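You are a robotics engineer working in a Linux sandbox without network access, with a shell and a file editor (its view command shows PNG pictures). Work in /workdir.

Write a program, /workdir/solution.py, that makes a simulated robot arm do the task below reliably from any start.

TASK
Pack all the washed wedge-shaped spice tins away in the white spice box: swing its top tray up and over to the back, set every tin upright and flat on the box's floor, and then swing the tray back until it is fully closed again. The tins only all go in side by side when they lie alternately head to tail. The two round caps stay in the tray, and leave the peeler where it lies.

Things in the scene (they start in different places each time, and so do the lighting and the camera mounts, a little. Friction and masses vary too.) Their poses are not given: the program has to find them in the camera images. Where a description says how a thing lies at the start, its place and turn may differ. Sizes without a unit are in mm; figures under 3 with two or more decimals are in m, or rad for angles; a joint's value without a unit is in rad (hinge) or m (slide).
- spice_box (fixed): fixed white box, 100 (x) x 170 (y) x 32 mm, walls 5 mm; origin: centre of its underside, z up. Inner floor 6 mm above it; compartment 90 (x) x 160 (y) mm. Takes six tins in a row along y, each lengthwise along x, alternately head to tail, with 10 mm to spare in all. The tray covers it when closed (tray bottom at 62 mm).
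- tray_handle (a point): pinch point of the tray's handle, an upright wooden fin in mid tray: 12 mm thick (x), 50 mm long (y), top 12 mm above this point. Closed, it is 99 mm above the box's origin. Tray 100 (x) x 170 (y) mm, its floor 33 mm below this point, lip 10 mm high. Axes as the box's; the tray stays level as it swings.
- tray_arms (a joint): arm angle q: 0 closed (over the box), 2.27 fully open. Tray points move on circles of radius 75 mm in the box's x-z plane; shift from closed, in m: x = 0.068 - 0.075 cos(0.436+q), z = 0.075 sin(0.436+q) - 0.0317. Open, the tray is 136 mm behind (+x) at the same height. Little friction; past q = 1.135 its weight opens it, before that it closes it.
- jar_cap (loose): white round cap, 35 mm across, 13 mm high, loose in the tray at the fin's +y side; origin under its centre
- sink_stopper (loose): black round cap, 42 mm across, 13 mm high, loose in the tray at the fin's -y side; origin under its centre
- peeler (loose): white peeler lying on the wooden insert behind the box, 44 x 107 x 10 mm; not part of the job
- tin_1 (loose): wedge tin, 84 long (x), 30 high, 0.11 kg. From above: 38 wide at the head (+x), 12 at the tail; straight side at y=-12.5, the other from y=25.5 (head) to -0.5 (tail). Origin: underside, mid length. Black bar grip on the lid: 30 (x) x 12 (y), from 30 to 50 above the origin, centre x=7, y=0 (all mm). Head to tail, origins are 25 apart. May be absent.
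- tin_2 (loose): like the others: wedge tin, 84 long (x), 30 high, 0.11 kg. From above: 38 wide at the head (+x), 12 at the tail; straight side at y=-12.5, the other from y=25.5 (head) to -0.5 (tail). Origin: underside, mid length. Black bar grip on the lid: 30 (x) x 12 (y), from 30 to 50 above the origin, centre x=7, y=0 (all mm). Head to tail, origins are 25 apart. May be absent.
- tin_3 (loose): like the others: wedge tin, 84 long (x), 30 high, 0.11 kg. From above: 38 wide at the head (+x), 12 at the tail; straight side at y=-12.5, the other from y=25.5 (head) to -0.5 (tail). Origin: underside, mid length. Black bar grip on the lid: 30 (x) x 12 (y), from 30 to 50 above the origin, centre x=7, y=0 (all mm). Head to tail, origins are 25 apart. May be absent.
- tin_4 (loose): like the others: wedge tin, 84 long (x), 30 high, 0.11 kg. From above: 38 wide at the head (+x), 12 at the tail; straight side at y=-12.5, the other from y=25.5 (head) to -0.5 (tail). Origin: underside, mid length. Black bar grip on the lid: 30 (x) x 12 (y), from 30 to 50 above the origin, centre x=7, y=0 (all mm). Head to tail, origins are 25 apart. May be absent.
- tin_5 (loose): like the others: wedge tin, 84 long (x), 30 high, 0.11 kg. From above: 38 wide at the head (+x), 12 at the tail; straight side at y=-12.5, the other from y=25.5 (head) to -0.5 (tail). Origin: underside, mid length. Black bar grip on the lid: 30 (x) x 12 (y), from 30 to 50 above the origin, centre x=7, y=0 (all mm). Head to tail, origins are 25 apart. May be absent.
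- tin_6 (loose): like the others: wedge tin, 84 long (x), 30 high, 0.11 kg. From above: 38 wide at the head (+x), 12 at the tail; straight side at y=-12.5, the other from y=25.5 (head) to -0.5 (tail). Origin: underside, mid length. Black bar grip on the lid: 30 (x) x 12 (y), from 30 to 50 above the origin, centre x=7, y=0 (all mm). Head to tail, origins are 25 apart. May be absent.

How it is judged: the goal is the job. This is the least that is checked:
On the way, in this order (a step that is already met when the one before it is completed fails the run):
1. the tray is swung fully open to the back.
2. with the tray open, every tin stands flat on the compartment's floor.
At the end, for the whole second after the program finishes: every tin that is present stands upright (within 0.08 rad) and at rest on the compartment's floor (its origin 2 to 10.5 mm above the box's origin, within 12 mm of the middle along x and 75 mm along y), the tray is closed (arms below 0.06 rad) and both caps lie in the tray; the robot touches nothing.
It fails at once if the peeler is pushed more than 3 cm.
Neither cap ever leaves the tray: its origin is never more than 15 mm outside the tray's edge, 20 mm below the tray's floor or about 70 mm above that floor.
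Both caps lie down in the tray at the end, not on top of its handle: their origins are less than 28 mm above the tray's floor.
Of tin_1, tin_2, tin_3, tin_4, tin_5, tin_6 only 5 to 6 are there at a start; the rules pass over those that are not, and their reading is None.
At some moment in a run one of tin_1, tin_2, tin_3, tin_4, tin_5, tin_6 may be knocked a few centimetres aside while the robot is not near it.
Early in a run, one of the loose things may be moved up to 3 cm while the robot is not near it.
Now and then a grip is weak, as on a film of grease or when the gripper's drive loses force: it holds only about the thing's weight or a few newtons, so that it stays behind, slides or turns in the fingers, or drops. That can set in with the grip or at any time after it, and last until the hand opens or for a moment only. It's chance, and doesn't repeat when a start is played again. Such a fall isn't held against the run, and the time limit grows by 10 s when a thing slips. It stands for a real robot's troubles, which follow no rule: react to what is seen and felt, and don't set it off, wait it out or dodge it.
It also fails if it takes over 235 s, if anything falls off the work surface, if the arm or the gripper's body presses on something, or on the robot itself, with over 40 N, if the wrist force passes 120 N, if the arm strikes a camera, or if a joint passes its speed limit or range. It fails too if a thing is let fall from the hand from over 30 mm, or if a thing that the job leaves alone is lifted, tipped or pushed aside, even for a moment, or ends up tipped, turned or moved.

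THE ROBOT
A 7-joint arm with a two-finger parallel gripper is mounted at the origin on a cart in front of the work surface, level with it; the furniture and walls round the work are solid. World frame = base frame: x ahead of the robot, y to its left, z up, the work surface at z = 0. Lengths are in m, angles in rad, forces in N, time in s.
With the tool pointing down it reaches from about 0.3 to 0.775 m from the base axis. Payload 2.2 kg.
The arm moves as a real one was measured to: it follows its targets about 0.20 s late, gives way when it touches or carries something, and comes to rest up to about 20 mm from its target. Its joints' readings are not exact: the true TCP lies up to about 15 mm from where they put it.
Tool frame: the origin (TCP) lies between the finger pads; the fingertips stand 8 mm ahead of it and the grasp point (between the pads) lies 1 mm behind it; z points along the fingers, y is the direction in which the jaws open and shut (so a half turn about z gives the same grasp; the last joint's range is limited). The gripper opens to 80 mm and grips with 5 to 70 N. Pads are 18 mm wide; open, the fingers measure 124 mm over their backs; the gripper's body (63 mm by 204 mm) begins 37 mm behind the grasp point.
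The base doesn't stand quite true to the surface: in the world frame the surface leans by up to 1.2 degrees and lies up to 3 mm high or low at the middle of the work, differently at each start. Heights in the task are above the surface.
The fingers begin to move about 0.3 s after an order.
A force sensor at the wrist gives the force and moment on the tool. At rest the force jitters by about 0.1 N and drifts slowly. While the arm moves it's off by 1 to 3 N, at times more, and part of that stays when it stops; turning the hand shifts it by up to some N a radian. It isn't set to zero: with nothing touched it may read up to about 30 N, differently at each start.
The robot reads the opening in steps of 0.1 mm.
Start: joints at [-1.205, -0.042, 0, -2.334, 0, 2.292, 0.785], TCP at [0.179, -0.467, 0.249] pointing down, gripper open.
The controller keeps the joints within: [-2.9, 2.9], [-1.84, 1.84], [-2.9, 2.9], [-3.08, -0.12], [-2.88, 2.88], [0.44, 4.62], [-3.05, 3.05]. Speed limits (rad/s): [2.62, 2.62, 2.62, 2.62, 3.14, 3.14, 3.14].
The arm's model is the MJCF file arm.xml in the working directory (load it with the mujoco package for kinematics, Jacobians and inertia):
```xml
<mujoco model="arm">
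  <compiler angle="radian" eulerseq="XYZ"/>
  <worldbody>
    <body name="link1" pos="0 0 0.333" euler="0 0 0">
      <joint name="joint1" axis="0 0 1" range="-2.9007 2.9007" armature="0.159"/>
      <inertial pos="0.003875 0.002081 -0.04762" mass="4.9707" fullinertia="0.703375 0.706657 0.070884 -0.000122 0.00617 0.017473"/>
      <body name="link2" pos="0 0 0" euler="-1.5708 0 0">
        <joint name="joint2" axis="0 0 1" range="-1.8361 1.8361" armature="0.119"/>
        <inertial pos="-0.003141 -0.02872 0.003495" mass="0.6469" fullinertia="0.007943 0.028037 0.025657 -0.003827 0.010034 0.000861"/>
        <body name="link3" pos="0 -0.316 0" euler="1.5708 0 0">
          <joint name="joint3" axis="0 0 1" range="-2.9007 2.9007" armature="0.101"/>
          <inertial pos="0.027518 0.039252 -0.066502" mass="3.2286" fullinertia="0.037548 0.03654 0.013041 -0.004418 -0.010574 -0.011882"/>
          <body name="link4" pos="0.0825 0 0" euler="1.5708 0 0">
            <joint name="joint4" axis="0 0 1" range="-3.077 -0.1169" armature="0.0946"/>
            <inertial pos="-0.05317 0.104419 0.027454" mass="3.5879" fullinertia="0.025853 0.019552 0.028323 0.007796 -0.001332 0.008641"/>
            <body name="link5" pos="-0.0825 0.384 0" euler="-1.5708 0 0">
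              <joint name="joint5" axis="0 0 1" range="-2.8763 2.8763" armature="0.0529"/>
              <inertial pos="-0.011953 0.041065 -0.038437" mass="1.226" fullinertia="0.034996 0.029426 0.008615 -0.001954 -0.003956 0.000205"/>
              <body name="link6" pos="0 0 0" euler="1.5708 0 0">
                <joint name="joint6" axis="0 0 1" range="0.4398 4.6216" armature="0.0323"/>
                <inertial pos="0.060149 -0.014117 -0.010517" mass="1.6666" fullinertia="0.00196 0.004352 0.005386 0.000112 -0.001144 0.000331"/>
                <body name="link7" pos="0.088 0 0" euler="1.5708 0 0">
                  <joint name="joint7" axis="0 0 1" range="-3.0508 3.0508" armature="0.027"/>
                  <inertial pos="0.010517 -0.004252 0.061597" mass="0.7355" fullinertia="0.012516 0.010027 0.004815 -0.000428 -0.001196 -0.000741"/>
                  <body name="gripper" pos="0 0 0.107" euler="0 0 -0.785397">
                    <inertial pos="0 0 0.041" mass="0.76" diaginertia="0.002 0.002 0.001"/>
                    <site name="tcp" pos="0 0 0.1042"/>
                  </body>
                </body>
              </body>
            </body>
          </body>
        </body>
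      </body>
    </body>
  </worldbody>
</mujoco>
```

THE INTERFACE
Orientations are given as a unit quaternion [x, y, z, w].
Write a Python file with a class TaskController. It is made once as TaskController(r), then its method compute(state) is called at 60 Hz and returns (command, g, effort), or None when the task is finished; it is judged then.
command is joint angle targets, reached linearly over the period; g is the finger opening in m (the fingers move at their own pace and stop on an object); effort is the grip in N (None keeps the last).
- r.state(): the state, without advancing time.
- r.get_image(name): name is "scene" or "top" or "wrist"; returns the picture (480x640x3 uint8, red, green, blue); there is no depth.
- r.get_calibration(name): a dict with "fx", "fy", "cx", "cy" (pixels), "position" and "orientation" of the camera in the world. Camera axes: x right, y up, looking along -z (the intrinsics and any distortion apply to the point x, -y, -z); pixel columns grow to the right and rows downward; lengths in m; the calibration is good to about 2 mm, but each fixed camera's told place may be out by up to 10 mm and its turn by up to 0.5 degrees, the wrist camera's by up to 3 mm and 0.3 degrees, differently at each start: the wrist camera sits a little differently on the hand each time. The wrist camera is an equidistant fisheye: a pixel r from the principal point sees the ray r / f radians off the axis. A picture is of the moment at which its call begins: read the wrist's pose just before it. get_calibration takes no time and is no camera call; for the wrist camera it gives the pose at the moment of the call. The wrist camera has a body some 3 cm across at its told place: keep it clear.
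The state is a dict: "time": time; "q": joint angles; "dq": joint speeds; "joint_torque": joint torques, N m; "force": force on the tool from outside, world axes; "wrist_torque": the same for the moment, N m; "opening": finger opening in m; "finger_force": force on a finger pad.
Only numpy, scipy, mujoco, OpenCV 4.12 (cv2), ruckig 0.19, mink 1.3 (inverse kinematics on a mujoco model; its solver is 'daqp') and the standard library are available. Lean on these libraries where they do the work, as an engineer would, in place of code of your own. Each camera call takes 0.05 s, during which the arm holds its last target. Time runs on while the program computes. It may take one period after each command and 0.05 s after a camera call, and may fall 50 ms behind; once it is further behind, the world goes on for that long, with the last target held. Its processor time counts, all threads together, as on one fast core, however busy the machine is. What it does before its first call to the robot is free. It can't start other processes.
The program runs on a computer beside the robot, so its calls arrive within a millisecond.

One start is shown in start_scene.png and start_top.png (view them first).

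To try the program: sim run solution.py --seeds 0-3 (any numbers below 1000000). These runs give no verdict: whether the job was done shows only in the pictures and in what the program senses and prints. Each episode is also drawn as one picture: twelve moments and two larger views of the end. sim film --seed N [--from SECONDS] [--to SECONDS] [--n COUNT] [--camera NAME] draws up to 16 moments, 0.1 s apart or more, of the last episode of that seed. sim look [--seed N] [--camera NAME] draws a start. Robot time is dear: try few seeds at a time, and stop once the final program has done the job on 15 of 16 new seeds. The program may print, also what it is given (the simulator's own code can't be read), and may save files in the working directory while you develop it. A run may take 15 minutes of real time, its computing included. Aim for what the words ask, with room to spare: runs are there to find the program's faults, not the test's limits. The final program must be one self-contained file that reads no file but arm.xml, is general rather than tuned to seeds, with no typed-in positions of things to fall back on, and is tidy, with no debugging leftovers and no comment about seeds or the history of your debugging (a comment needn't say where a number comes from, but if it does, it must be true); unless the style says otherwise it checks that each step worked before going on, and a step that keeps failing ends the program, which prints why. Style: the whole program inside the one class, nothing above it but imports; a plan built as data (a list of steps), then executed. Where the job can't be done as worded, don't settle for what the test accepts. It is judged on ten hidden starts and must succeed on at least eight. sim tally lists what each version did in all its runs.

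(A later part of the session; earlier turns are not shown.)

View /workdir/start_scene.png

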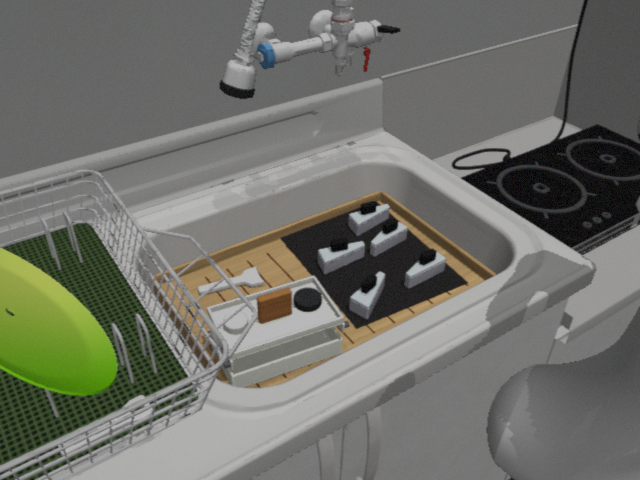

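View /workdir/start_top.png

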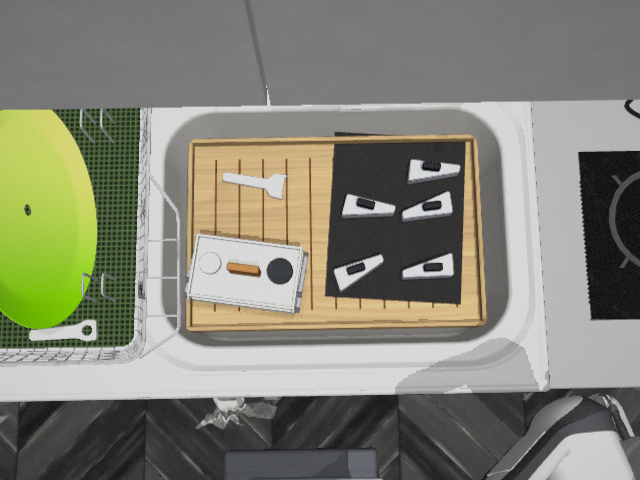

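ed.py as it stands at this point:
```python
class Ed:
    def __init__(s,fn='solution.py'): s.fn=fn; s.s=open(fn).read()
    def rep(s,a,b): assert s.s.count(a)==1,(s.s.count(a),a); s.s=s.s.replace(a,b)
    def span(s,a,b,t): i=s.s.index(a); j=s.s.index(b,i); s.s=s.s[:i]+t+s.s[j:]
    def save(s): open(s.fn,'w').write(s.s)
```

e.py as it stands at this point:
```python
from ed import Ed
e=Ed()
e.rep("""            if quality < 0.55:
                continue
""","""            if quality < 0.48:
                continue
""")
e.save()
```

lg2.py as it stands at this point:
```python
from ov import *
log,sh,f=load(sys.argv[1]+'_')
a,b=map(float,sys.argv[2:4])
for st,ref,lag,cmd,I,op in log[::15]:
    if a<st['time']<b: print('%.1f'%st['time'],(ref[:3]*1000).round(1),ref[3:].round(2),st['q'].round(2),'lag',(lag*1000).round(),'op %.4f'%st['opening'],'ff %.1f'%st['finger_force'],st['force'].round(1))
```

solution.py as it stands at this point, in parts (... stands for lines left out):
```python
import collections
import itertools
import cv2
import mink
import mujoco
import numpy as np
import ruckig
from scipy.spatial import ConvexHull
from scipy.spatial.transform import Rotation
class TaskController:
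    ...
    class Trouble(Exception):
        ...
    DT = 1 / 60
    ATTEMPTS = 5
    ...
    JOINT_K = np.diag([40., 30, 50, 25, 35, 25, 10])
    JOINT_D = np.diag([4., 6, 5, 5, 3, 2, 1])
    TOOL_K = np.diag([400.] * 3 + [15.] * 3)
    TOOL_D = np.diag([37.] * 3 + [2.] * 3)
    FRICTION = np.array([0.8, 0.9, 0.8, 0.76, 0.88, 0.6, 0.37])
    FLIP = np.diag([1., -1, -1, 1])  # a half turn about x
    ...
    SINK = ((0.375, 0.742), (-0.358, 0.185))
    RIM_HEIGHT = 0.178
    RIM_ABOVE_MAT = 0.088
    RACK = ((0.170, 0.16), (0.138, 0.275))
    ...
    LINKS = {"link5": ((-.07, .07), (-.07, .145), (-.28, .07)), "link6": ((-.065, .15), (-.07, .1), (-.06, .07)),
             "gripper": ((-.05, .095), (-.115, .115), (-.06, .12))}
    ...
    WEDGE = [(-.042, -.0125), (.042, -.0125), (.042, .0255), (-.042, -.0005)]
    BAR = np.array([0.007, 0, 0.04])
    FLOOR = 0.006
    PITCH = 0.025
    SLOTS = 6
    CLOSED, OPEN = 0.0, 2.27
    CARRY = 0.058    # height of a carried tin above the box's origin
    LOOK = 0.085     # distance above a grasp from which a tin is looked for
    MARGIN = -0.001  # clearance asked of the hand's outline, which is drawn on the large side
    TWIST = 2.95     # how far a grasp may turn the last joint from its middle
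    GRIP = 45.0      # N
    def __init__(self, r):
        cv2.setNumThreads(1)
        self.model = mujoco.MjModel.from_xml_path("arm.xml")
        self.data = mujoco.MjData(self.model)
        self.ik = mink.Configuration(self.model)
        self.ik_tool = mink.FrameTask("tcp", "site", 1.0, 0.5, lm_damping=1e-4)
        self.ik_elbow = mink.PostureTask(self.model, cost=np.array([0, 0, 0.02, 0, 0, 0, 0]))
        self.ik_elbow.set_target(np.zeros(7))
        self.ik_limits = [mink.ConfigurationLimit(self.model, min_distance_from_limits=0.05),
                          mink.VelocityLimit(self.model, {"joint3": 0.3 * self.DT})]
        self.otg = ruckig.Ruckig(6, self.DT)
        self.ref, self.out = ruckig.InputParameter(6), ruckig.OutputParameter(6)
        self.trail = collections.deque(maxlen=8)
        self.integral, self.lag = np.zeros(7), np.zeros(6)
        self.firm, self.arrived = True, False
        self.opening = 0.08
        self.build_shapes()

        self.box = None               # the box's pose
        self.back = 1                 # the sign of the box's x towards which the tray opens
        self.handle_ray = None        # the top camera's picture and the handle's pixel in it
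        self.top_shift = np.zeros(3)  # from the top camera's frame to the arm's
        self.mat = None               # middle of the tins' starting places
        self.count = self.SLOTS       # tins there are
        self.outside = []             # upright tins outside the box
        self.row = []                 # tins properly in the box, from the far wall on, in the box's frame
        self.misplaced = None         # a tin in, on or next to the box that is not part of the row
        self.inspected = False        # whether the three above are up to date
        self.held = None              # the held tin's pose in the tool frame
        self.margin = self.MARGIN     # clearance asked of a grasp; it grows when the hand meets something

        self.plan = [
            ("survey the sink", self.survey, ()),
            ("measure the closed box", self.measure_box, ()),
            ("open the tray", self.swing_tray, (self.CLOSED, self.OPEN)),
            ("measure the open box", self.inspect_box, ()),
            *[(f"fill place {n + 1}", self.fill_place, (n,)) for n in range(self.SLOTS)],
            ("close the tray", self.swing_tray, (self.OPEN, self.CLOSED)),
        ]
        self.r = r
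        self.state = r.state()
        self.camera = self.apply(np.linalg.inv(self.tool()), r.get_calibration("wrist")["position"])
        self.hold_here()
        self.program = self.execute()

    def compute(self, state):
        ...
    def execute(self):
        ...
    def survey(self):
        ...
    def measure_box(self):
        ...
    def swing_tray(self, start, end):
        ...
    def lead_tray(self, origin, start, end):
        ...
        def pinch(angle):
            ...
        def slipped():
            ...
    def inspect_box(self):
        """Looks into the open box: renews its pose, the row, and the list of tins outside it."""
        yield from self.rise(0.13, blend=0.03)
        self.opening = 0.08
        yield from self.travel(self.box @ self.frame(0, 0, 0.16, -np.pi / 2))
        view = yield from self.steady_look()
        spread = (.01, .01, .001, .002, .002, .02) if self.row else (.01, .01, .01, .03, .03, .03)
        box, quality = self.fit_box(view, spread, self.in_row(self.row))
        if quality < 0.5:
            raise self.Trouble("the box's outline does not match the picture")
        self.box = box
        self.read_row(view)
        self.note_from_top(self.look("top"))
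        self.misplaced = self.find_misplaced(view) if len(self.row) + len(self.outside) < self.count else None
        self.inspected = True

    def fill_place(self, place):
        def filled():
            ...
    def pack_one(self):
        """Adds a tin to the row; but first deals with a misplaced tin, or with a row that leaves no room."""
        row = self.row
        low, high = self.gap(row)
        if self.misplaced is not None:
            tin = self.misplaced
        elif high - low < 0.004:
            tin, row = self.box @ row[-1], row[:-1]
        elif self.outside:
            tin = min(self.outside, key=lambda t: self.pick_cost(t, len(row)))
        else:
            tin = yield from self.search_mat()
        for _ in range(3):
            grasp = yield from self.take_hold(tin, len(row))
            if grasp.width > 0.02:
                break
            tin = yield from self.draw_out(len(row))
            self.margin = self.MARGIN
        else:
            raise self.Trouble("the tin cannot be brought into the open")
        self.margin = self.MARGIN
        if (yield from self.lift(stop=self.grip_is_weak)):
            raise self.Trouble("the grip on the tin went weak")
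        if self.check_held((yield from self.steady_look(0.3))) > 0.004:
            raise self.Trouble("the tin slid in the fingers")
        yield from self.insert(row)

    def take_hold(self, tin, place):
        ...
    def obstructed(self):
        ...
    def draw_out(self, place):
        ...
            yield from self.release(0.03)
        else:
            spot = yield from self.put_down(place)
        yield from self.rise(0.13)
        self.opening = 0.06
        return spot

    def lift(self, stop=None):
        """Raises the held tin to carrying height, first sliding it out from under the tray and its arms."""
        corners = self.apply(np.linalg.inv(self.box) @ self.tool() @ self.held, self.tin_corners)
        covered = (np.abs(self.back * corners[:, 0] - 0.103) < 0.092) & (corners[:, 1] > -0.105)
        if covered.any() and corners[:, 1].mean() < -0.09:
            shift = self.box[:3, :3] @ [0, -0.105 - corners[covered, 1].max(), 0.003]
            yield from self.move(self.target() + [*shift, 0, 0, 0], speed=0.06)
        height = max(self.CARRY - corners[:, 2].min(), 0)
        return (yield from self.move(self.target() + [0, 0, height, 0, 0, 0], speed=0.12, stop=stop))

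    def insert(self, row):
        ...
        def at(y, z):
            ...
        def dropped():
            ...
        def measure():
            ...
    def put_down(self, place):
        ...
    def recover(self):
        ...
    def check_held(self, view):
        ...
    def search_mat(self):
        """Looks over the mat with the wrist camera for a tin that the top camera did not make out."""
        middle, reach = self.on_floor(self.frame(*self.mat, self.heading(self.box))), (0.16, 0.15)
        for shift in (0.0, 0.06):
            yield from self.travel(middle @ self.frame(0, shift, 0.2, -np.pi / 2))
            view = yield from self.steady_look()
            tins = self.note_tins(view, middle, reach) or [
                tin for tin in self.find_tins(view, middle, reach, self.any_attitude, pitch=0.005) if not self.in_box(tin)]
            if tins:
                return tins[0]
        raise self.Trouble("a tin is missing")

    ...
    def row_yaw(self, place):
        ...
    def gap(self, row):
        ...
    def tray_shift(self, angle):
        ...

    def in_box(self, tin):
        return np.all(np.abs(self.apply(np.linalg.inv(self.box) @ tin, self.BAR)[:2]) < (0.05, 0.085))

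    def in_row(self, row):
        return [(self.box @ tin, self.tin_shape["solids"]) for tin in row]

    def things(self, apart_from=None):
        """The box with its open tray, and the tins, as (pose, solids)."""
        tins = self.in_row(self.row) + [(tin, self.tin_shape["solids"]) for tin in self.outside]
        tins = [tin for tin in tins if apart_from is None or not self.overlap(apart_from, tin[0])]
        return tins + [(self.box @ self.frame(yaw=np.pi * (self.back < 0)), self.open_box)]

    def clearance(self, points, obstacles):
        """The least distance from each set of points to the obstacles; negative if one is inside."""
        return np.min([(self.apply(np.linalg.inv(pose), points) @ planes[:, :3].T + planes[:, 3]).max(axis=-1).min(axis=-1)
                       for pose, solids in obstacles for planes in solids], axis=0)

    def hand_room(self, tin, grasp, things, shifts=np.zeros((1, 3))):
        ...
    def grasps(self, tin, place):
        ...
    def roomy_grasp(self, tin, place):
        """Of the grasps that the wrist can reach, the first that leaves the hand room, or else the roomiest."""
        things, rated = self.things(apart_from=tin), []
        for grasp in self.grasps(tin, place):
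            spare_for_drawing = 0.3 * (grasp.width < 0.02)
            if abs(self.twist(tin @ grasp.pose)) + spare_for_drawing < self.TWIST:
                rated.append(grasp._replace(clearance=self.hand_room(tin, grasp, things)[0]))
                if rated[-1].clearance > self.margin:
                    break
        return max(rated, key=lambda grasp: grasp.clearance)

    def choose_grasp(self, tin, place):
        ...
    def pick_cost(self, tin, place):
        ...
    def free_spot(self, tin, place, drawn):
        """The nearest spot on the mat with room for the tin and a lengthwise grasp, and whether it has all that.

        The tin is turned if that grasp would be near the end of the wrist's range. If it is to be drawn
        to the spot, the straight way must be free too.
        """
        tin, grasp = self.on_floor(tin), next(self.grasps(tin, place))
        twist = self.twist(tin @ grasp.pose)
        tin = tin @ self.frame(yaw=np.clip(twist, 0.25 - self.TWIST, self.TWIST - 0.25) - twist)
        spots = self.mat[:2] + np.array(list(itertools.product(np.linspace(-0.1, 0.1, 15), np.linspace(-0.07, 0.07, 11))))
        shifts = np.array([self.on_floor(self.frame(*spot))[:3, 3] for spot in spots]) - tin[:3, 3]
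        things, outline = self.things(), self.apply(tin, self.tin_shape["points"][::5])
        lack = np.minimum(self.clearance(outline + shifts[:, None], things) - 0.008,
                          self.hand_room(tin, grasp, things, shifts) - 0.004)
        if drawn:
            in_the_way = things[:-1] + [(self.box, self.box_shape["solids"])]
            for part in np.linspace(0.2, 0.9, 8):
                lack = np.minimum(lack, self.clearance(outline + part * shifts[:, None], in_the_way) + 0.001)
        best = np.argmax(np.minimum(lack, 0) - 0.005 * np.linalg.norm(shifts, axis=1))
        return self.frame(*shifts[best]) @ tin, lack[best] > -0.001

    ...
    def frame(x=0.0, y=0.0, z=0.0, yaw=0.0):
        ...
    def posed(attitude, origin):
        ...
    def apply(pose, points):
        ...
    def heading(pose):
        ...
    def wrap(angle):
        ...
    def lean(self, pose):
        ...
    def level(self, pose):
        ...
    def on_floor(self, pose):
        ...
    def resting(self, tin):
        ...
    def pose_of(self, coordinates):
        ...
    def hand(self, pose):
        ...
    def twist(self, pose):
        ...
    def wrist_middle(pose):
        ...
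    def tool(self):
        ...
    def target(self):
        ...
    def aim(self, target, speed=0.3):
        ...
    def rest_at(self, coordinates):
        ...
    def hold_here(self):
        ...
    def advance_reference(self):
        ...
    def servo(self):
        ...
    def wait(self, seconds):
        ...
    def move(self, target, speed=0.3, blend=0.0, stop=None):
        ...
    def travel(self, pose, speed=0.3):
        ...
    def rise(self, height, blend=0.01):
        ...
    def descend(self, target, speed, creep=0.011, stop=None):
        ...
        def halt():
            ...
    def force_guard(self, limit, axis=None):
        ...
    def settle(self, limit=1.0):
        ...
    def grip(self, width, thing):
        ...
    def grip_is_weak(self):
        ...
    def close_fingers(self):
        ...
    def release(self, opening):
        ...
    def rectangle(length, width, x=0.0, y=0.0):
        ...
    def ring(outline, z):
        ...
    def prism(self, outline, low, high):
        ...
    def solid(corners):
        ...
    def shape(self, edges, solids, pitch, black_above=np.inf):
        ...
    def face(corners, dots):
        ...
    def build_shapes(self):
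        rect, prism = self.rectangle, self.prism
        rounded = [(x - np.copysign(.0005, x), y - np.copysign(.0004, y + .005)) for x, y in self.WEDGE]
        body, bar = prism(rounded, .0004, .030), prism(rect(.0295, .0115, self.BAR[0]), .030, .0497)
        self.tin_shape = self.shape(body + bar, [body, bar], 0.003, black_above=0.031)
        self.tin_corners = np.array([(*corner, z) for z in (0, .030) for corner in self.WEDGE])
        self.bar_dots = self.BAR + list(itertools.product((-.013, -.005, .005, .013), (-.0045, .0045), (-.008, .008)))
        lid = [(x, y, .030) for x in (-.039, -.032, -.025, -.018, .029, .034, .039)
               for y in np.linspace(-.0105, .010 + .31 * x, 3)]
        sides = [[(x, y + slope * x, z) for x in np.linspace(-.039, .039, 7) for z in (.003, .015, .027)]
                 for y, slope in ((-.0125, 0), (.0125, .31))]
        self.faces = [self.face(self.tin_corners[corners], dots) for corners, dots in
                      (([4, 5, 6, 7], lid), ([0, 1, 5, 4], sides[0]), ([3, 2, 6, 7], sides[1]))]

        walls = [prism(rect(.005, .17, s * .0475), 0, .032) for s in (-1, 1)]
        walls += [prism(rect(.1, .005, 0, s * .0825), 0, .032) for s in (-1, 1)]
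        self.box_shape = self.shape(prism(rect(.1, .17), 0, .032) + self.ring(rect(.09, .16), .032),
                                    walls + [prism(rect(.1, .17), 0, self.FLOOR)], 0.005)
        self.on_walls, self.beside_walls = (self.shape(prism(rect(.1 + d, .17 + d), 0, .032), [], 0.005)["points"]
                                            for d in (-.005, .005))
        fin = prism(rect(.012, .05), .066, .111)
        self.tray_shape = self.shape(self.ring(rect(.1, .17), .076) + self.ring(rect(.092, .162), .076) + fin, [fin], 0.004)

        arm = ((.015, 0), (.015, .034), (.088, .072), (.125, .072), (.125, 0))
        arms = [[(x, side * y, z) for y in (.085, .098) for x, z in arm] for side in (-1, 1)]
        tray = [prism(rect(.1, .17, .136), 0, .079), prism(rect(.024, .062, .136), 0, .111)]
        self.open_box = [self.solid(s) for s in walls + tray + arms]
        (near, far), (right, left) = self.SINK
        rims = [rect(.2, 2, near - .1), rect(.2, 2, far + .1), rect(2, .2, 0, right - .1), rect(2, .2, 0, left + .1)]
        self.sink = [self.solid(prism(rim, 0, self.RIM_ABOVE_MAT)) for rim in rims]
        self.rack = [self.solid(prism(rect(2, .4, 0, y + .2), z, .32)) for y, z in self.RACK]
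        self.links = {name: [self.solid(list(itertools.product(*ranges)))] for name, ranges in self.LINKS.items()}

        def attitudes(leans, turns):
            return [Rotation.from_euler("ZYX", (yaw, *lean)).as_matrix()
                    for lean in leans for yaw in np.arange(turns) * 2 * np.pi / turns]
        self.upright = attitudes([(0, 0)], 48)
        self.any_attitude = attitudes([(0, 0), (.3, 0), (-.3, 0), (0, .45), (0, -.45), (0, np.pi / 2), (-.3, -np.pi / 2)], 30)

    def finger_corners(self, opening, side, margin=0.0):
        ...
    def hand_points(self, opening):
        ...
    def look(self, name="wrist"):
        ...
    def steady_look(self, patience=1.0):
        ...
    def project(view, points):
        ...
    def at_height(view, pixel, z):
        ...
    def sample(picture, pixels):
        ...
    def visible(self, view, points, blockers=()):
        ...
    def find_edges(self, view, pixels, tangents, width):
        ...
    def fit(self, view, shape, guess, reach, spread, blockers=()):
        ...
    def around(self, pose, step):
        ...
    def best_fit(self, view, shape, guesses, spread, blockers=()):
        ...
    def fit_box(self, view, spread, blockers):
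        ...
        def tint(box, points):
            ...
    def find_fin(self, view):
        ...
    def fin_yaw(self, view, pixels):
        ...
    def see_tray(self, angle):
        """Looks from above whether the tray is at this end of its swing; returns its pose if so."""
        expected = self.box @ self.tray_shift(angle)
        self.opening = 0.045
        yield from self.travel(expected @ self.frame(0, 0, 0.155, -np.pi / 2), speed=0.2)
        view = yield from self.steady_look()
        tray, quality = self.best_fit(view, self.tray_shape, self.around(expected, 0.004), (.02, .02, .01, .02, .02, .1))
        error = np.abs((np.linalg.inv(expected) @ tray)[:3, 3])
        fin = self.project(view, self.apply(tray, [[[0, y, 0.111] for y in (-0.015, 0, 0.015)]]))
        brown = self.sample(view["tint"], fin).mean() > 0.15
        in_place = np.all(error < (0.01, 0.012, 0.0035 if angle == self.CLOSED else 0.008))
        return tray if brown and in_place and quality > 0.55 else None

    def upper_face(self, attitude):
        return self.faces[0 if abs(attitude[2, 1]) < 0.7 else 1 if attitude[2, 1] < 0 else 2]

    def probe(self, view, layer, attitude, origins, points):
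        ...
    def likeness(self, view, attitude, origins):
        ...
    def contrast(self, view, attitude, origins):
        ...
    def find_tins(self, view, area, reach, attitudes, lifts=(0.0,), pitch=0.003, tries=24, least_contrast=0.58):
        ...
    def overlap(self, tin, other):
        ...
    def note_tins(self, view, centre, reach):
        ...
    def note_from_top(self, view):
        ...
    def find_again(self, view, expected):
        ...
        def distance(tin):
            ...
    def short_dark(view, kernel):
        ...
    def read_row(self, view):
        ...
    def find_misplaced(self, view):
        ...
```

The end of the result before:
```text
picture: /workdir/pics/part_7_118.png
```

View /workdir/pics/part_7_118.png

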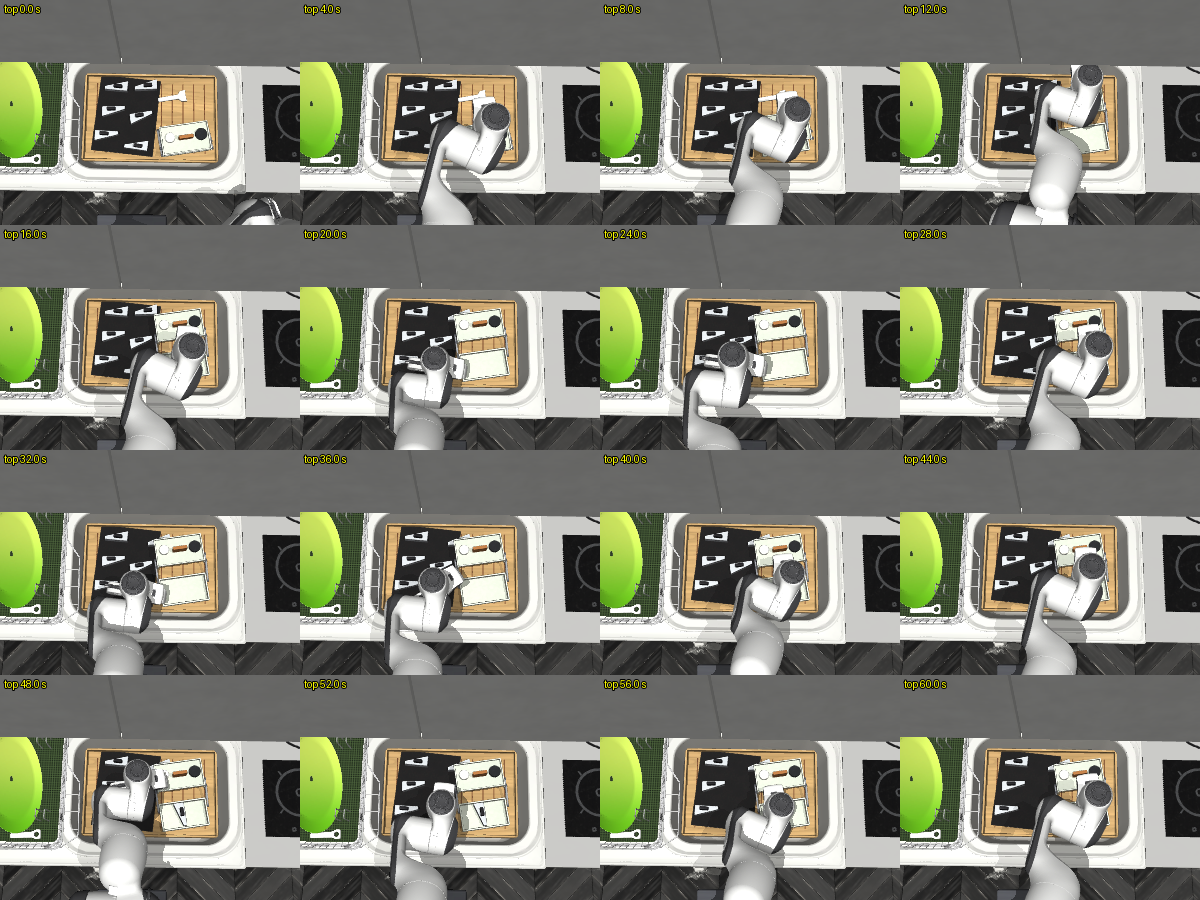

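```bash
cd /workdir; cp solution.py v3.py; cat > e.py <<'EOF'
from ed import Ed
e=Ed()
e.rep("""        self.handle_ray = None """,'''        self.tray = self.CLOSED       # the end of its swing at which the tray was last seen
        self.handle_ray = None ''')
e.rep("""        in_place = np.all(error < (0.01, 0.012, 0.0035 if angle == self.CLOSED else 0.008))
        return tray if brown and in_place and quality > 0.55 else None
""","""        in_place = np.all(error < (0.01, 0.012, 0.0035 if angle == self.CLOSED else 0.008))
        if not (brown and in_place and quality > 0.55):
            return None
        self.tray = angle
        return tray
""")
e.rep("""        yield from self.rise(0.13, blend=0.03)
        self.opening = 0.08
        yield from self.travel(self.box @ self.frame(0, 0, 0.16""","""        if self.tray != self.OPEN:
            yield from self.swing_tray(self.CLOSED, self.OPEN)
        yield from self.rise(0.13, blend=0.03)
        self.opening = 0.08
        yield from self.travel(self.box @ self.frame(0, 0, 0.16""")
e.rep("""            tin = yield from self.search_mat()
        for _ in range(3):""","""            tin = yield from self.search_mat()
        if tin is None or self.under_tray(tin, len(row)):
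            tin = yield from self.uncover(len(row))
        for _ in range(3):""")
e.rep('''    def lift(self, stop=None):''','''    def uncover(self, place):
        """Closes the tray to get at a tin beneath it, moves the tin into the open and opens the tray again."""
        yield from self.swing_tray(self.OPEN, self.CLOSED)
        edge = self.box @ self.frame(self.back * 0.12, -0.085)
        self.opening = 0.08
        yield from self.travel(edge @ self.frame(0, 0, 0.17, -np.pi / 2))
        tins = self.note_tins((yield from self.steady_look()), edge, (0.09, 0.07))
        if not tins:
            raise self.Trouble("a tin is missing")
        yield from self.take_hold(max(tins, key=lambda tin: tin[:3, 3] @ self.box[:3, 1]), place)
        spot = yield from self.put_down(place)
        yield from self.rise(0.155)
        self.margin = self.MARGIN
        yield from self.swing_tray(self.CLOSED, self.OPEN)
        return spot

    def lift(self, stop=None):''')
e.rep("""        if covered.any() and corners[:, 1].mean() < -0.09:""","""        if self.tray == self.OPEN and covered.any() and corners[:, 1].mean() < -0.09:""")
e.rep("""                return tins[0]
        raise self.Trouble("a tin is missing")
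""","""                return tins[0]
        return None
""")
e.span("    def things(self, apart_from=None):","    def clearance(self",'''    def under_tray(self, tin, place):
        """Whether the tin stands by the open tray with no room for the hand."""
        x, y, _ = self.apply(np.linalg.inv(self.box) @ tin, self.BAR)
        return self.back * x > 0.05 and y > -0.125 and self.roomy_grasp(tin, place).clearance < self.margin - 0.004

    def known_tins(self, apart_from=None):
        """The tins in and outside the box, as (pose, solids)."""
        tins = self.in_row(self.row) + [(tin, self.tin_shape["solids"]) for tin in self.outside]
        return [tin for tin in tins if apart_from is None or not self.overlap(apart_from, tin[0])]

    def box_and_tray(self, angle):
        """The box with its tray at one end of its swing, as (pose, solids)."""
        return self.box @ self.frame(yaw=np.pi * (self.back < 0)), self.box_solids[angle]

''')
e.rep("things, rated = self.things(apart_from=tin), []","things, rated = self.known_tins(apart_from=tin) + [self.box_and_tray(self.tray)], []")
e.rep("""        things, outline = self.things(), self.apply(tin, self.tin_shape["points"][::5])
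""","""        things = self.known_tins() + [self.box_and_tray(angle) for angle in {self.tray, self.OPEN}]
        outline = self.apply(tin, self.tin_shape["points"][::5])
""")
e.rep("in_the_way = things[:-1] + [","in_the_way = self.known_tins() + [")
e.rep("""        tray = [prism(rect(.1, .17, .136), 0, .079), prism(rect(.024, .062, .136), 0, .111)]
        self.open_box = [self.solid(s) for s in walls + tray + arms]
""","""        opened = walls + arms + [prism(rect(.1, .17, .136), 0, .079), prism(rect(.024, .062, .136), 0, .111)]
        closed = [prism(rect(.1, .196), 0, .079), prism(rect(.024, .062), 0, .111)]
        self.box_solids = {self.OPEN: [self.solid(s) for s in opened], self.CLOSED: [self.solid(s) for s in closed]}
""")
e.save()
EOF
python e.py; grep -n "open_box\|self.things" solution.py; cat solution.py wrap.py > w.py; sim run w.py --seeds 114,117,118 > o.txt; grep -v " row " o.txt | cut -c1-160
```

```text
seed 114: ran (143.97 s, 8.43 s of it while the program computed)
  peaks (forces smoothed over 0.04 s; joint_speed as a share of its limit): {'wrist_N': 7.11, 'joint_speed': 0.49}
  printed:
      21.2 held [-1.5, 6.4, -46.2, -89.5, -0.0, -0.2] clear 7.7 h 0.0460 w 0.030 q3 0.00 q7 -2.79 at [ 0.45 -0.05  0.13  3.53 -0.04 -0.01] out 4
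      35.9 held [-0.1, -7.9, -46.1, 90.2, 0.1, 0.2] clear 6.4 h 0.0460 w 0.030 q3 0.00 q7 -2.35 at [ 0.55 -0.02  0.13  3.16 -0.04 -0.01] out 3
      52.2 held [-0.1, 6.6, -46.4, -89.8, -0.0, -0.2] clear 8.3 h 0.0460 w 0.030 q3 0.00 q7 -2.10 at [ 0.66 -0.    0.13  2.93 -0.04 -0.01] out 2
      69.6 held [-4.7, -6.5, -50.1, 179.9, -14.2, 8.1] clear -0.8 h 0.0505 w 0.012 q3 -0.00 q7 -0.72 at [0.44 0.08 0.13 1.25 0.24 0.04] out 1
      78.3 held [0.3, -8.2, -45.9, 90.1, 0.1, 0.2] clear 1.8 h 0.0460 w 0.030 q3 -0.00 q7 -1.92 at [ 0.44  0.02  0.13  2.84 -0.04 -0.01] out 1
    83.7 s, fill place 4: the grip on the tin went weak
      89.1 held [6.5, -0.3, -51.8, 179.2, -0.0, -0.1] clear 0.5 h 0.0505 w 0.012 q3 0.00 q7 -0.33 at [ 0.44  0.03  0.13  1.26 -0.04 -0.01] out 1
      97.4 held [0.3, -8.1, -45.8, 90.2, 0.1, 0.2] clear 8.9 h 0.0460 w 0.030 q3 -0.00 q7 -1.92 at [ 0.46  0.02  0.13  2.83 -0.04 -0.01] out 1
      113.6 held [-4.4, -1.0, -46.4, 179.9, -14.3, 0.1] clear 3.6 h 0.0460 w 0.012 q3 -0.00 q7 -1.03 at [0.54 0.08 0.13 1.63 0.21 0.  ] out 0
      122.2 held [-1.0, 7.3, -46.3, -90.0, 0.0, -0.1] clear 12.8 h 0.0460 w 0.030 q3 0.00 q7 0.83 at [ 0.54  0.02  0.13  0.05 -0.04 -0.01] out 0
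    Done: 5 tins packed and the tray closed
    saved d/run075_35745.pkl
seed 117: ran (149.0 s, 10.28 s of it while the program computed)
  peaks (forces smoothed over 0.04 s; joint_speed as a share of its limit): {'wrist_N': 7.9, 'joint_speed': 0.59}
  printed:
      21.5 held [-0.3, 7.0, -46.3, -90.3, -0.0, -0.1] clear 6.3 h 0.0460 w 0.030 q3 0.00 q7 0.20 at [ 0.56 -0.16  0.13  0.31 -0.01 -0.01] out 5
      36.4 held [-0.2, -7.4, -46.1, 90.3, 0.0, 0.2] clear 29.0 h 0.0460 w 0.030 q3 0.00 q7 0.34 at [ 0.46 -0.15  0.13  0.14 -0.01 -0.01] out 4
    56.1 s, fill place 3: the hand met something above the tin
      61.9 held [-0.9, 6.4, -46.2, -90.3, -0.1, -0.2] clear 11.8 h 0.0460 w 0.030 q3 0.00 q7 0.83 at [ 0.66 -0.24  0.13 -0.39 -0.01 -0.01] out 3
      78.2 held [-0.8, -7.7, -46.0, 89.8, 0.1, 0.2] clear -0.3 h 0.0460 w 0.030 q3 -0.00 q7 0.86 at [ 0.64 -0.16  0.13 -0.31 -0.01 -0.01] out 2
    97.5 s, fill place 5: the hand met something above the tin
      103.3 held [-19.1, -0.2, -43.0, -0.5, 14.4, -0.1] clear 11.5 h 0.0460 w 0.012 q3 0.00 q7 2.55 at [ 0.54 -0.29  0.13 -1.9  -0.24  0.07] out 1
      111.7 held [-0.8, 6.6, -46.3, -90.1, -0.1, -0.2] clear 9.8 h 0.0460 w 0.030 q3 -0.00 q7 0.72 at [ 0.54 -0.24  0.13 -0.34 -0.01 -0.01] out 1
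      128.2 held [-0.0, -7.3, -50.6, 89.9, 0.0, 0.3] clear 0.5 h 0.0505 w 0.030 q3 -0.00 q7 0.05 at [ 0.44 -0.26  0.13  0.19 -0.01 -0.01] out 0
    Done: 6 tins packed and the tray closed
    saved d/run074_97516.pkl
seed 118: ran (191.4 s, 14.12 s of it while the program computed)
  peaks (forces smoothed over 0.04 s; joint_speed as a share of its limit): {'wrist_N': 17.98, 'joint_speed': 0.53}
  printed:
      21.2 held [-1.1, 8.2, -46.4, -89.8, 0.0, -0.3] clear 32.9 h 0.0460 w 0.030 q3 -0.00 q7 0.84 at [ 0.45 -0.05  0.13 -0.12 -0.02 -0.01] out 5
      36.6 held [-0.4, -6.4, -46.0, 89.8, 0.1, 0.1] clear 0.8 h 0.0460 w 0.030 q3 -0.00 q7 0.52 at [ 0.56 -0.05  0.13  0.19 -0.01 -0.01] out 3
      54.1 held [-0.9, 7.8, -46.3, -90.0, -0.0, -0.2] clear 6.6 h 0.0460 w 0.030 q3 -0.00 q7 0.91 at [ 0.67  0.03  0.13 -0.07 -0.01 -0.01] out 2
      71.8 held [-18.2, 1.5, -43.1, -2.0, 14.3, -0.5] clear 11.1 h 0.0460 w 0.012 q3 0.00 q7 -1.03 at [ 0.49  0.07  0.13  1.54  0.24 -0.02] out 1
      80.3 held [-0.6, -6.3, -46.0, 90.1, 0.0, 0.1] clear 9.9 h 0.0460 w 0.030 q3 0.00 q7 0.88 at [ 0.5   0.02  0.13 -0.03 -0.01 -0.01] out 1
    85.9 s, fill place 4: the grip on the tin went weak
      92.3 held [-0.7, -6.3, -46.0, 89.9, 0.0, 0.1] clear 1.4 h 0.0460 w 0.030 q3 0.00 q7 0.88 at [ 0.5   0.03  0.13 -0.   -0.01 -0.01] out 1
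      108.9 held [-5.9, 0.6, -46.5, -0.2, 0.2, -0.0] clear 3.3 h 0.0460 w 0.012 q3 -0.00 q7 -0.72 at [ 0.59  0.05  0.13  1.61 -0.01 -0.01] out 0
      117.2 held [-0.2, 7.8, -46.3, -90.6, 0.0, -0.1] clear 10.8 h 0.0460 w 0.030 q3 -0.00 q7 -2.32 at [ 0.58  0.02  0.13  3.17 -0.01 -0.01] out 0
      148.4 held [-0.6, -7.1, -46.1, 90.4, 0.0, 0.0] clear 42.5 h 0.0460 w 0.030 q3 0.00 q7 -2.66 at [ 0.66 -0.13  0.13  3.26 -0.01 -0.01] out 0
      169.3 held [0.2, -7.0, -46.4, 90.1, -0.0, 0.0] clear 5.6 h 0.0460 w 0.030 q3 0.00 q7 -2.60 at [ 0.67 -0.09  0.13  3.27 -0.01 -0.01] out 0
    183.4 s, fill place 6: the tin turned in the fingers
    188.1 s, fill place 6: the box's outline does not match the picture
    188.5 s, fill place 6: the box's outline does not match the picture
    188.9 s, fill place 6: the box's outline does not match the picture
    189.2 s, fill place 6: the box's outline does not match the picture
    Stopped: could not fill place 6 in 5 attempts: the box's outline does not match the picture
    saved d/run076_05168.pkl
seed 114 drawn, picture: /workdir/pics/film_100_114.png
seed 117 drawn, picture: /workdir/pics/film_100_117.png
seed 118 drawn, picture: /workdir/pics/film_100_118.png
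3 run
```

```bash
cd /workdir; python lg2.py 076 147 190 | cut -c1-62,105-220 | awk 'NR%2==0'; sim film --seed 118 --from 144 --to 190 --n 16 --camera wrist
```

View /workdir/pics/part_8_118.png

```text
147.5 [ 656.7 -132.2  131.1] [ 3.26 -0.01 -0.01] [-0.2   0.6  . -0. -1. -0. -0.] op 0.0500 ff 0.0 [ 3.1  2.9 12.8]
148.0 [ 656.7 -132.2  131.1] [ 3.26 -0.01 -0.01] [-0.2   0.6  . -0. -0.  1. -0.] op 0.0500 ff 0.0 [ 3.5  2.8 12.7]
148.5 [ 656.7 -132.2  131.5] [ 3.26 -0.01 -0.01] [-0.2   0.6  . -0. -0.  1. -0.] op 0.0296 ff 45.0 [ 3.3  2.7 13. ]
149.0 [ 656.7 -132.2  179.7] [ 3.26 -0.01 -0.01] [-0.2   0.54 .  1.  0.  2.  0.] op 0.0296 ff 45.0 [ 3.1  2.5 11.8]
149.6 [ 659.7 -122.3  189.1] [ 3.26 -0.01 -0.01] [-0.19  0.51 .  1.  0. -0. -2.] op 0.0296 ff 45.0 [ 3.5  1.3 11.4]
150.1 [670.1 -87.1 189.1] [ 3.26 -0.01 -0.01] [-0.13  0.52  0.0. -1. -0. -0.] op 0.0296 ff 45.0 [ 3.6  2.9 11.6]
150.6 [670.1 -87.1 173.4] [ 3.26 -0.01 -0.01] [-0.13  0.54  0.0. -1. -3. -1.] op 0.0296 ff 45.0 [ 3.6  2.8 12. ]
151.1 [670.1 -87.1 147.4] [ 3.26 -0.01 -0.01] [-0.13  0.58  0.0. -0. -1. -1.] op 0.0296 ff 45.0 [ 3.2  2.7 11.7]
151.6 [670.1 -87.1 144.8] [ 3.26 -0.01 -0.01] [-0.13  0.59  0.1. -0. -1. -1.] op 0.0296 ff 45.0 [ 3.4  3.  11.9]
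152.1 [670.1 -87.1 134.8] [ 3.26 -0.01 -0.01] [-0.13  0.6   0.0. -0. -0. -1.] op 0.0296 ff 45.0 [ 3.1  2.4 11.9]
152.6 [670.1 -87.1 127.1] [ 3.26 -0.01 -0.01] [-0.13  0.61  0.5. -0.  2. -0.] op 0.0296 ff 45.0 [ 2.5  2.9 15.4]
153.1 [670.6 -86.8 132. ] [ 3.26 -0.01 -0.01] [-0.13  0.61 -0.0.  0.  0.  0.] op 0.0420 ff 0.0 [ 3.4  2.5 12.6]
153.6 [670.2 -86.3 172.6] [ 3.26 -0.01 -0.01] [-0.13  0.58 -0.1.  1.  4.  0.] op 0.0500 ff 0.0 [ 3.3  2.7 11.8]
154.1 [665.3 -89.5 239.4] [ 3.23 -0.01 -0.01] [-0.13  0.46 -0.1.  2.  1.  1.] op 0.0500 ff 0.0 [ 3.5  3.3 12.8]
154.6 [ 594.2 -137.2  239.6] [ 2.68 -0.01 -0.01] [-0.2   0.31 .  0. -1. -0.  4.] op 0.0450 ff 0.0 [ 2.8  3.4 11.6]
155.1 [ 516.7 -186.3  239.6] [ 2.03 -0.01 -0.01] [-0.32  0.13 . -0.  0. -0.  2.] op 0.0450 ff 0.0 [ 3.1  2.6 12.2]
155.6 [ 474.6 -217.1  239.5] [ 1.74 -0.01 -0.01] [-0.42  0.03 .  0.  1. -2. -6.] op 0.0450 ff 0.0 [ 2.8  2.8 12.7]
156.2 [ 474.7 -217.1  229.5] [ 1.74 -0.01 -0.01] [-0.43  0.03 . -1.  1. -1. -1.] op 0.0450 ff 0.0 [ 2.8  2.7 13.3]
156.7 [ 475.3 -217.5  189.7] [ 1.74 -0.01 -0.01] [-0.43  0.1  . -0.  0. -1. -0.] op 0.0450 ff 0.0 [ 2.8  2.6 12.9]
157.2 [ 475.4 -217.5  182.8] [ 1.74 -0.01 -0.01] [-0.43  0.13 . -0.  0. -0. -0.] op 0.0450 ff 0.0 [ 2.9  2.7 12.4]
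157.7 [ 475.4 -217.5  182.8] [ 1.74 -0.01 -0.01] [-0.43  0.13 . -0.  0. -1. -0.] op 0.0244 ff 0.0 [ 3.   2.7 12.5]
158.2 [ 479.7 -216.7  191. ] [ 1.74 -0.01 -0.01] [-0.43  0.13 .  1.  1.  1. -3.] op 0.0118 ff 45.0 [3.  1.5 9. ]
158.7 [ 506.2 -212.4  216.1] [ 1.74 -0.01 -0.01] [-0.41  0.13 .  4. -2. -6. -1.] op 0.0118 ff 45.0 [-0.4  1.3 12.9]
159.2 [ 536.2 -207.2  225.3] [ 1.74 -0.01 -0.01] [-0.38  0.17 . -1.  0. -0. -0.] op 0.0118 ff 45.0 [ 1.   0.8 14.1]
159.7 [ 566.2 -202.1  223.1] [ 1.74 -0.01 -0.01] [-0.35  0.24 . -1.  1.  3. -0.] op 0.0118 ff 45.1 [ 3.3  0.8 13.7]
160.2 [ 593.6 -197.5  206.3] [ 1.74 -0.01 -0.01] [-0.33  0.34 . -1.  1.  4. -1.] op 0.0118 ff 45.1 [ 5.1  0.6 13.9]
160.7 [ 605.1 -195.3  191.9] [ 1.74 -0.01 -0.01] [-0.31  0.4  . -0.  1.  6. -1.] op 0.0118 ff 45.1 [ 6.2  0.7 12.3]
161.2 [ 609.  -194.6  185.1] [ 1.74 -0.01 -0.01] [-0.31  0.43 .  1.  0.  5. -3.] op 0.0118 ff 45.1 [ 6.6  1.7 11.9]
161.7 [ 610.7 -194.3  181.8] [ 1.74 -0.01 -0.01] [-0.31  0.43 . -3.  1.  5. -3.] op 0.0118 ff 45.1 [ 1.1  2.2 16. ]
162.2 [ 611.4 -196.7  184.8] [ 1.74 -0.01 -0.02] [-0.31  0.43 . -0.  0. -0.  0.] op 0.0118 ff 45.1 [ 1.8  3.5 16. ]
162.7 [ 611.4 -196.7  186.3] [ 1.74 -0.01 -0.02] [-0.31  0.43 .  0.  0. -0.  0.] op 0.0399 ff 0.0 [ 3.   2.5 12.4]
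163.2 [ 609.8 -195.6  238.3] [ 1.74 -0.01 -0.02] [-0.31  0.36 .  0.  1.  2.  1.] op 0.0400 ff 0.0 [ 2.9  2.7 13.7]
163.8 [ 608.7 -194.6  240.6] [ 1.74 -0.01 -0.01] [-0.31  0.35 .  0. -1.  1. -1.] op 0.0450 ff 0.0 [ 3.   2.8 12.3]
164.3 [ 623.8 -167.7  234.5] [ 2.11 -0.01 -0.01] [-0.28  0.36 . -0. -0. -3. -4.] op 0.0450 ff 0.0 [ 3.3  2.5 13.2]
164.8 [ 649.9 -121.4  224. ] [ 2.76 -0.01 -0.01] [-0.2   0.42 . -0. -1. -0. -2.] op 0.0450 ff 0.0 [ 2.9  1.9 12.9]
165.3 [669.5 -86.5 216.1] [ 3.25 -0.01 -0.01] [-0.13  0.48  0.0.  0.  1.  3.] op 0.0450 ff 0.0 [ 3.3  3.  12.6]
166.0 [669.9 -86.5 209.2] [ 3.26 -0.01 -0.01] [-0.13  0.49  0.0. -0. -1.  2.] op 0.0450 ff 0.0 [ 3.3  2.9 13.1]
166.5 [670.2 -90.4 161.6] [ 3.25 -0.01 -0.01] [-0.13  0.56  0.1. -1. -1. -0.] op 0.0500 ff 0.0 [ 3.3  2.8 11.8]
167.1 [670.4 -89.9 154.5] [ 3.26 -0.01 -0.01] [-0.13  0.57  0.0. -1. -0.  1.] op 0.0500 ff 0.0 [ 3.5  2.5 13.3]
167.6 [670.8 -89.1 145.2] [ 3.27 -0.01 -0.01] [-0.13  0.59  0.1.  0.  2.  1.] op 0.0500 ff 0.0 [ 3.6  2.6 12.7]
168.1 [671.  -88.7 135.3] [ 3.27 -0.01 -0.01] [-0.13  0.6   0.0. -0. -0.  2.] op 0.0500 ff 0.0 [ 3.4  2.7 12.4]
168.6 [671.  -88.6 131.8] [ 3.27 -0.01 -0.01] [-0.13  0.61  0.0. -0.  0.  1.] op 0.0500 ff 0.0 [ 3.3  2.7 12.7]
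169.1 [671.  -88.6 131.8] [ 3.27 -0.01 -0.01] [-0.13  0.61  0.0. -0.  0.  1.] op 0.0391 ff 0.0 [ 3.4  2.7 12.5]
169.6 [671.  -88.6 143.4] [ 3.27 -0.01 -0.01] [-0.13  0.61  0.1. -0.  2.  1.] op 0.0296 ff 45.0 [ 3.4  3.  10.6]
170.1 [671.  -88.6 188.9] [ 3.27 -0.01 -0.01] [-0.13  0.53  0.1.  1.  1.  0.] op 0.0296 ff 45.0 [ 3.5  2.6 12.6]
170.7 [671.  -88.6 189. ] [ 3.27 -0.01 -0.01] [-0.13  0.53  0.1.  1.  1.  1.] op 0.0296 ff 45.0 [ 3.5  2.7 11.5]
171.2 [612.3 -86.6 188.2] [ 2.87 -0.01 -0.01] [-0.13  0.43  0.  -8.   5.  39.  -7.] op 0.0296 ff 45.0 [12.2  3.5 14.6]
171.7 [516.8 -83.3 187. ] [ 2.22 -0.01 -0.01] [-0.15  0.17 -0.1. -1. -1.  1.] op 0.0296 ff 45.0 [4.3 4.3 8.8]
172.2 [448.9 -92.8 186.6] [ 1.74 -0.01 -0.01] [-0.18 -0.04 -0.0. -1. -4. -3.] op 0.0296 ff 45.0 [ 2.3  4.  11.7]
172.7 [ 457.9 -156.2  187.1] [ 1.74 -0.01 -0.01] [-0.29 -0.01 21.  -4.  -9.  -0.  -1.] op 0.0304 ff 45.0 [ 3.  17.9 15.2]
173.2 [ 458.4 -156.7  187.2] [ 1.74 -0.01 -0.01] [-0.33  0.01 . -5.  2.  4. -3.] op 0.0300 ff 45.0 [ 1.7  5.7 18.1]
173.7 [ 458.4 -156.7  187.2] [ 1.74 -0.01 -0.01] [-0.33  0.02 . -4.  2.  4. -2.] op 0.0300 ff 45.0 [ 1.4  6.  19.5]
174.2 [ 458.4 -156.7  187.2] [ 1.74 -0.01 -0.01] [-0.33  0.02 . -3.  2.  3. -1.] op 0.0300 ff 45.0 [ 1.8  5.8 20.8]
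174.8 [ 458.1 -155.2  187.1] [ 1.74 -0.01 -0.01] [-0.33  0.02 . -2.  2.  3. -1.] op 0.0300 ff 45.0 [ 1.9  5.6 20.7]
175.3 [448.7 -88.1 186.4] [ 1.74 -0.01 -0.01] [-0.22 -0.01 -0.   7.  -2. -12.  -0.] op 0.0301 ff 45.0 [ 2.7  3.3 11.1]
175.8 [491.6 -81.2 186.5] [ 1.74 -0.01 -0.01] [-0.17  0.06 -0.1. 0. 0.] op 0.0301 ff 45.0 [ 4.   2.5 11. ]
176.3 [492.2 -81.3 186.5] [ 1.74 -0.01 -0.01] [-0.16  0.07 -0.2.  1. -0.  0.] op 0.0301 ff 45.0 [ 2.6  2.7 11.7]
176.8 [492.2 -81.3 186.5] [ 1.74 -0.01 -0.01] [-0.16  0.07 -0.1.  1. -0.  0.] op 0.0301 ff 45.0 [ 2.7  2.7 11.6]
177.3 [492.2 -81.3 178.9] [ 1.74 -0.01 -0.01] [-0.16  0.07 -0.0.  0. -3.  0.] op 0.0301 ff 45.0 [ 3.   2.8 11.9]
177.8 [492.2 -81.3 149. ] [ 1.74 -0.01 -0.01] [-0.16  0.13 -0.0. -0. -2.  0.] op 0.0301 ff 45.0 [ 3.1  3.  11.7]
178.3 [492.2 -81.3 144.9] [ 1.74 -0.01 -0.01] [-0.16  0.15 -0.1.  0.  1.  0.] op 0.0301 ff 45.0 [ 3.3  2.7 11.5]
178.8 [492.2 -81.3 134.9] [ 1.74 -0.01 -0.01] [-0.16  0.18 -0.0. -0. -1. -0.] op 0.0301 ff 45.0 [ 3.   2.7 11.6]
179.3 [492.2 -81.3 125. ] [ 1.74 -0.01 -0.01] [-0.16  0.2  -0.0. -0. -1. -0.] op 0.0301 ff 45.0 [ 3.1  2.8 11.6]
179.8 [492.2 -81.3 124.5] [ 1.74 -0.01 -0.01] [-0.16  0.2  -0.0. -0.  1. -0.] op 0.0301 ff 45.0 [ 3.   2.7 11.8]
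180.3 [492.1 -81.3 131.3] [ 1.74 -0.01 -0.01] [-0.16  0.2  -0.0.  0.  3. -0.] op 0.0500 ff 0.0 [ 3.   2.8 11.5]
180.8 [491.5 -80.7 209.5] [ 1.74 -0.01 -0.01] [-0.16  0.04 -0.0.  2.  3. -0.] op 0.0500 ff 0.0 [ 2.9  2.7 13. ]
181.3 [491.4 -80.7 214.6] [ 1.74 -0.01 -0.01] [-0.16  0.01 -0.0.  1. -0.  1.] op 0.0500 ff 0.0 [ 2.8  2.6 12.1]
182.1 [491.1 -82.9 215.1] [ 1.74 -0.01 -0.01] [-0.16  0.01 -0.0.  0. -0.  1.] op 0.0800 ff 0.0 [ 2.9  2.6 12.2]
182.6 [ 479.5 -176.4  235.7] [ 1.74 -0.01 -0.01] [-0.3   0.   . -0. -1. -0.  2.] op 0.0800 ff 0.0 [ 1.6  2.8 12.3]
183.1 [ 474.5 -217.   244.6] [ 1.74 -0.01 -0.01] [-0.43  0.02 . -0.  0. -0. -0.] op 0.0800 ff 0.0 [ 2.9  2.6 12.3]
184.4 [ 491.9 -178.2  251.7] [ 1.74 -0.01 -0.01] [-0.38  0.02 .  0.  0.  0. -4.] op 0.0800 ff 0.0 [ 3.1  1.8 12.5]
184.9 [554.1 -39.6 277.3] [ 1.73 -0.01 -0.01] [-0.11  0.05  0.0. -2. -0. -1.] op 0.0800 ff 0.0 [ 1.9  3.8 11.5]
185.4 [568.3  -8.1 283.1] [ 1.73 -0.01 -0.01] [-0.01  0.1   0.0.  0. -0.  0.] op 0.0800 ff 0.0 [ 2.9  2.6 12.6]
186.4 [568.3  -8.1 283.1] [ 1.73 -0.01 -0.01] [-0.01  0.1   0.0.  1. -1.  0.] op 0.0800 ff 0.0 [ 2.9  2.7 12.5]
187.0 [558.3 -27.4 279.4] [ 1.73 -0.01 -0.01] [-0.02  0.09  0.0.  1.  1.  3.] op 0.0800 ff 0.0 [ 3.2  4.1 12.7]
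187.5 [ 489.4 -160.3  253.8] [ 1.73 -0.01 -0.01] [-0.26 -0.   .  0.  0. -2.  3.] op 0.0800 ff 0.0 [ 2.9  2.8 11.9]
188.0 [ 464.5 -208.3  244.5] [ 1.73 -0.01 -0.01] [-0.42 -0.02 . -0.  0. -2. -1.] op 0.0800 ff 0.0 [ 3.2  2.4 12.6]
189.1 [ 464.5 -208.3  244.5] [ 1.73 -0.01 -0.01] [-0.42 -0.02 . -0. -1. -1. -0.] op 0.0800 ff 0.0 [ 3.   2.7 12.5]
picture: /workdir/pics/part_8_118.png
```

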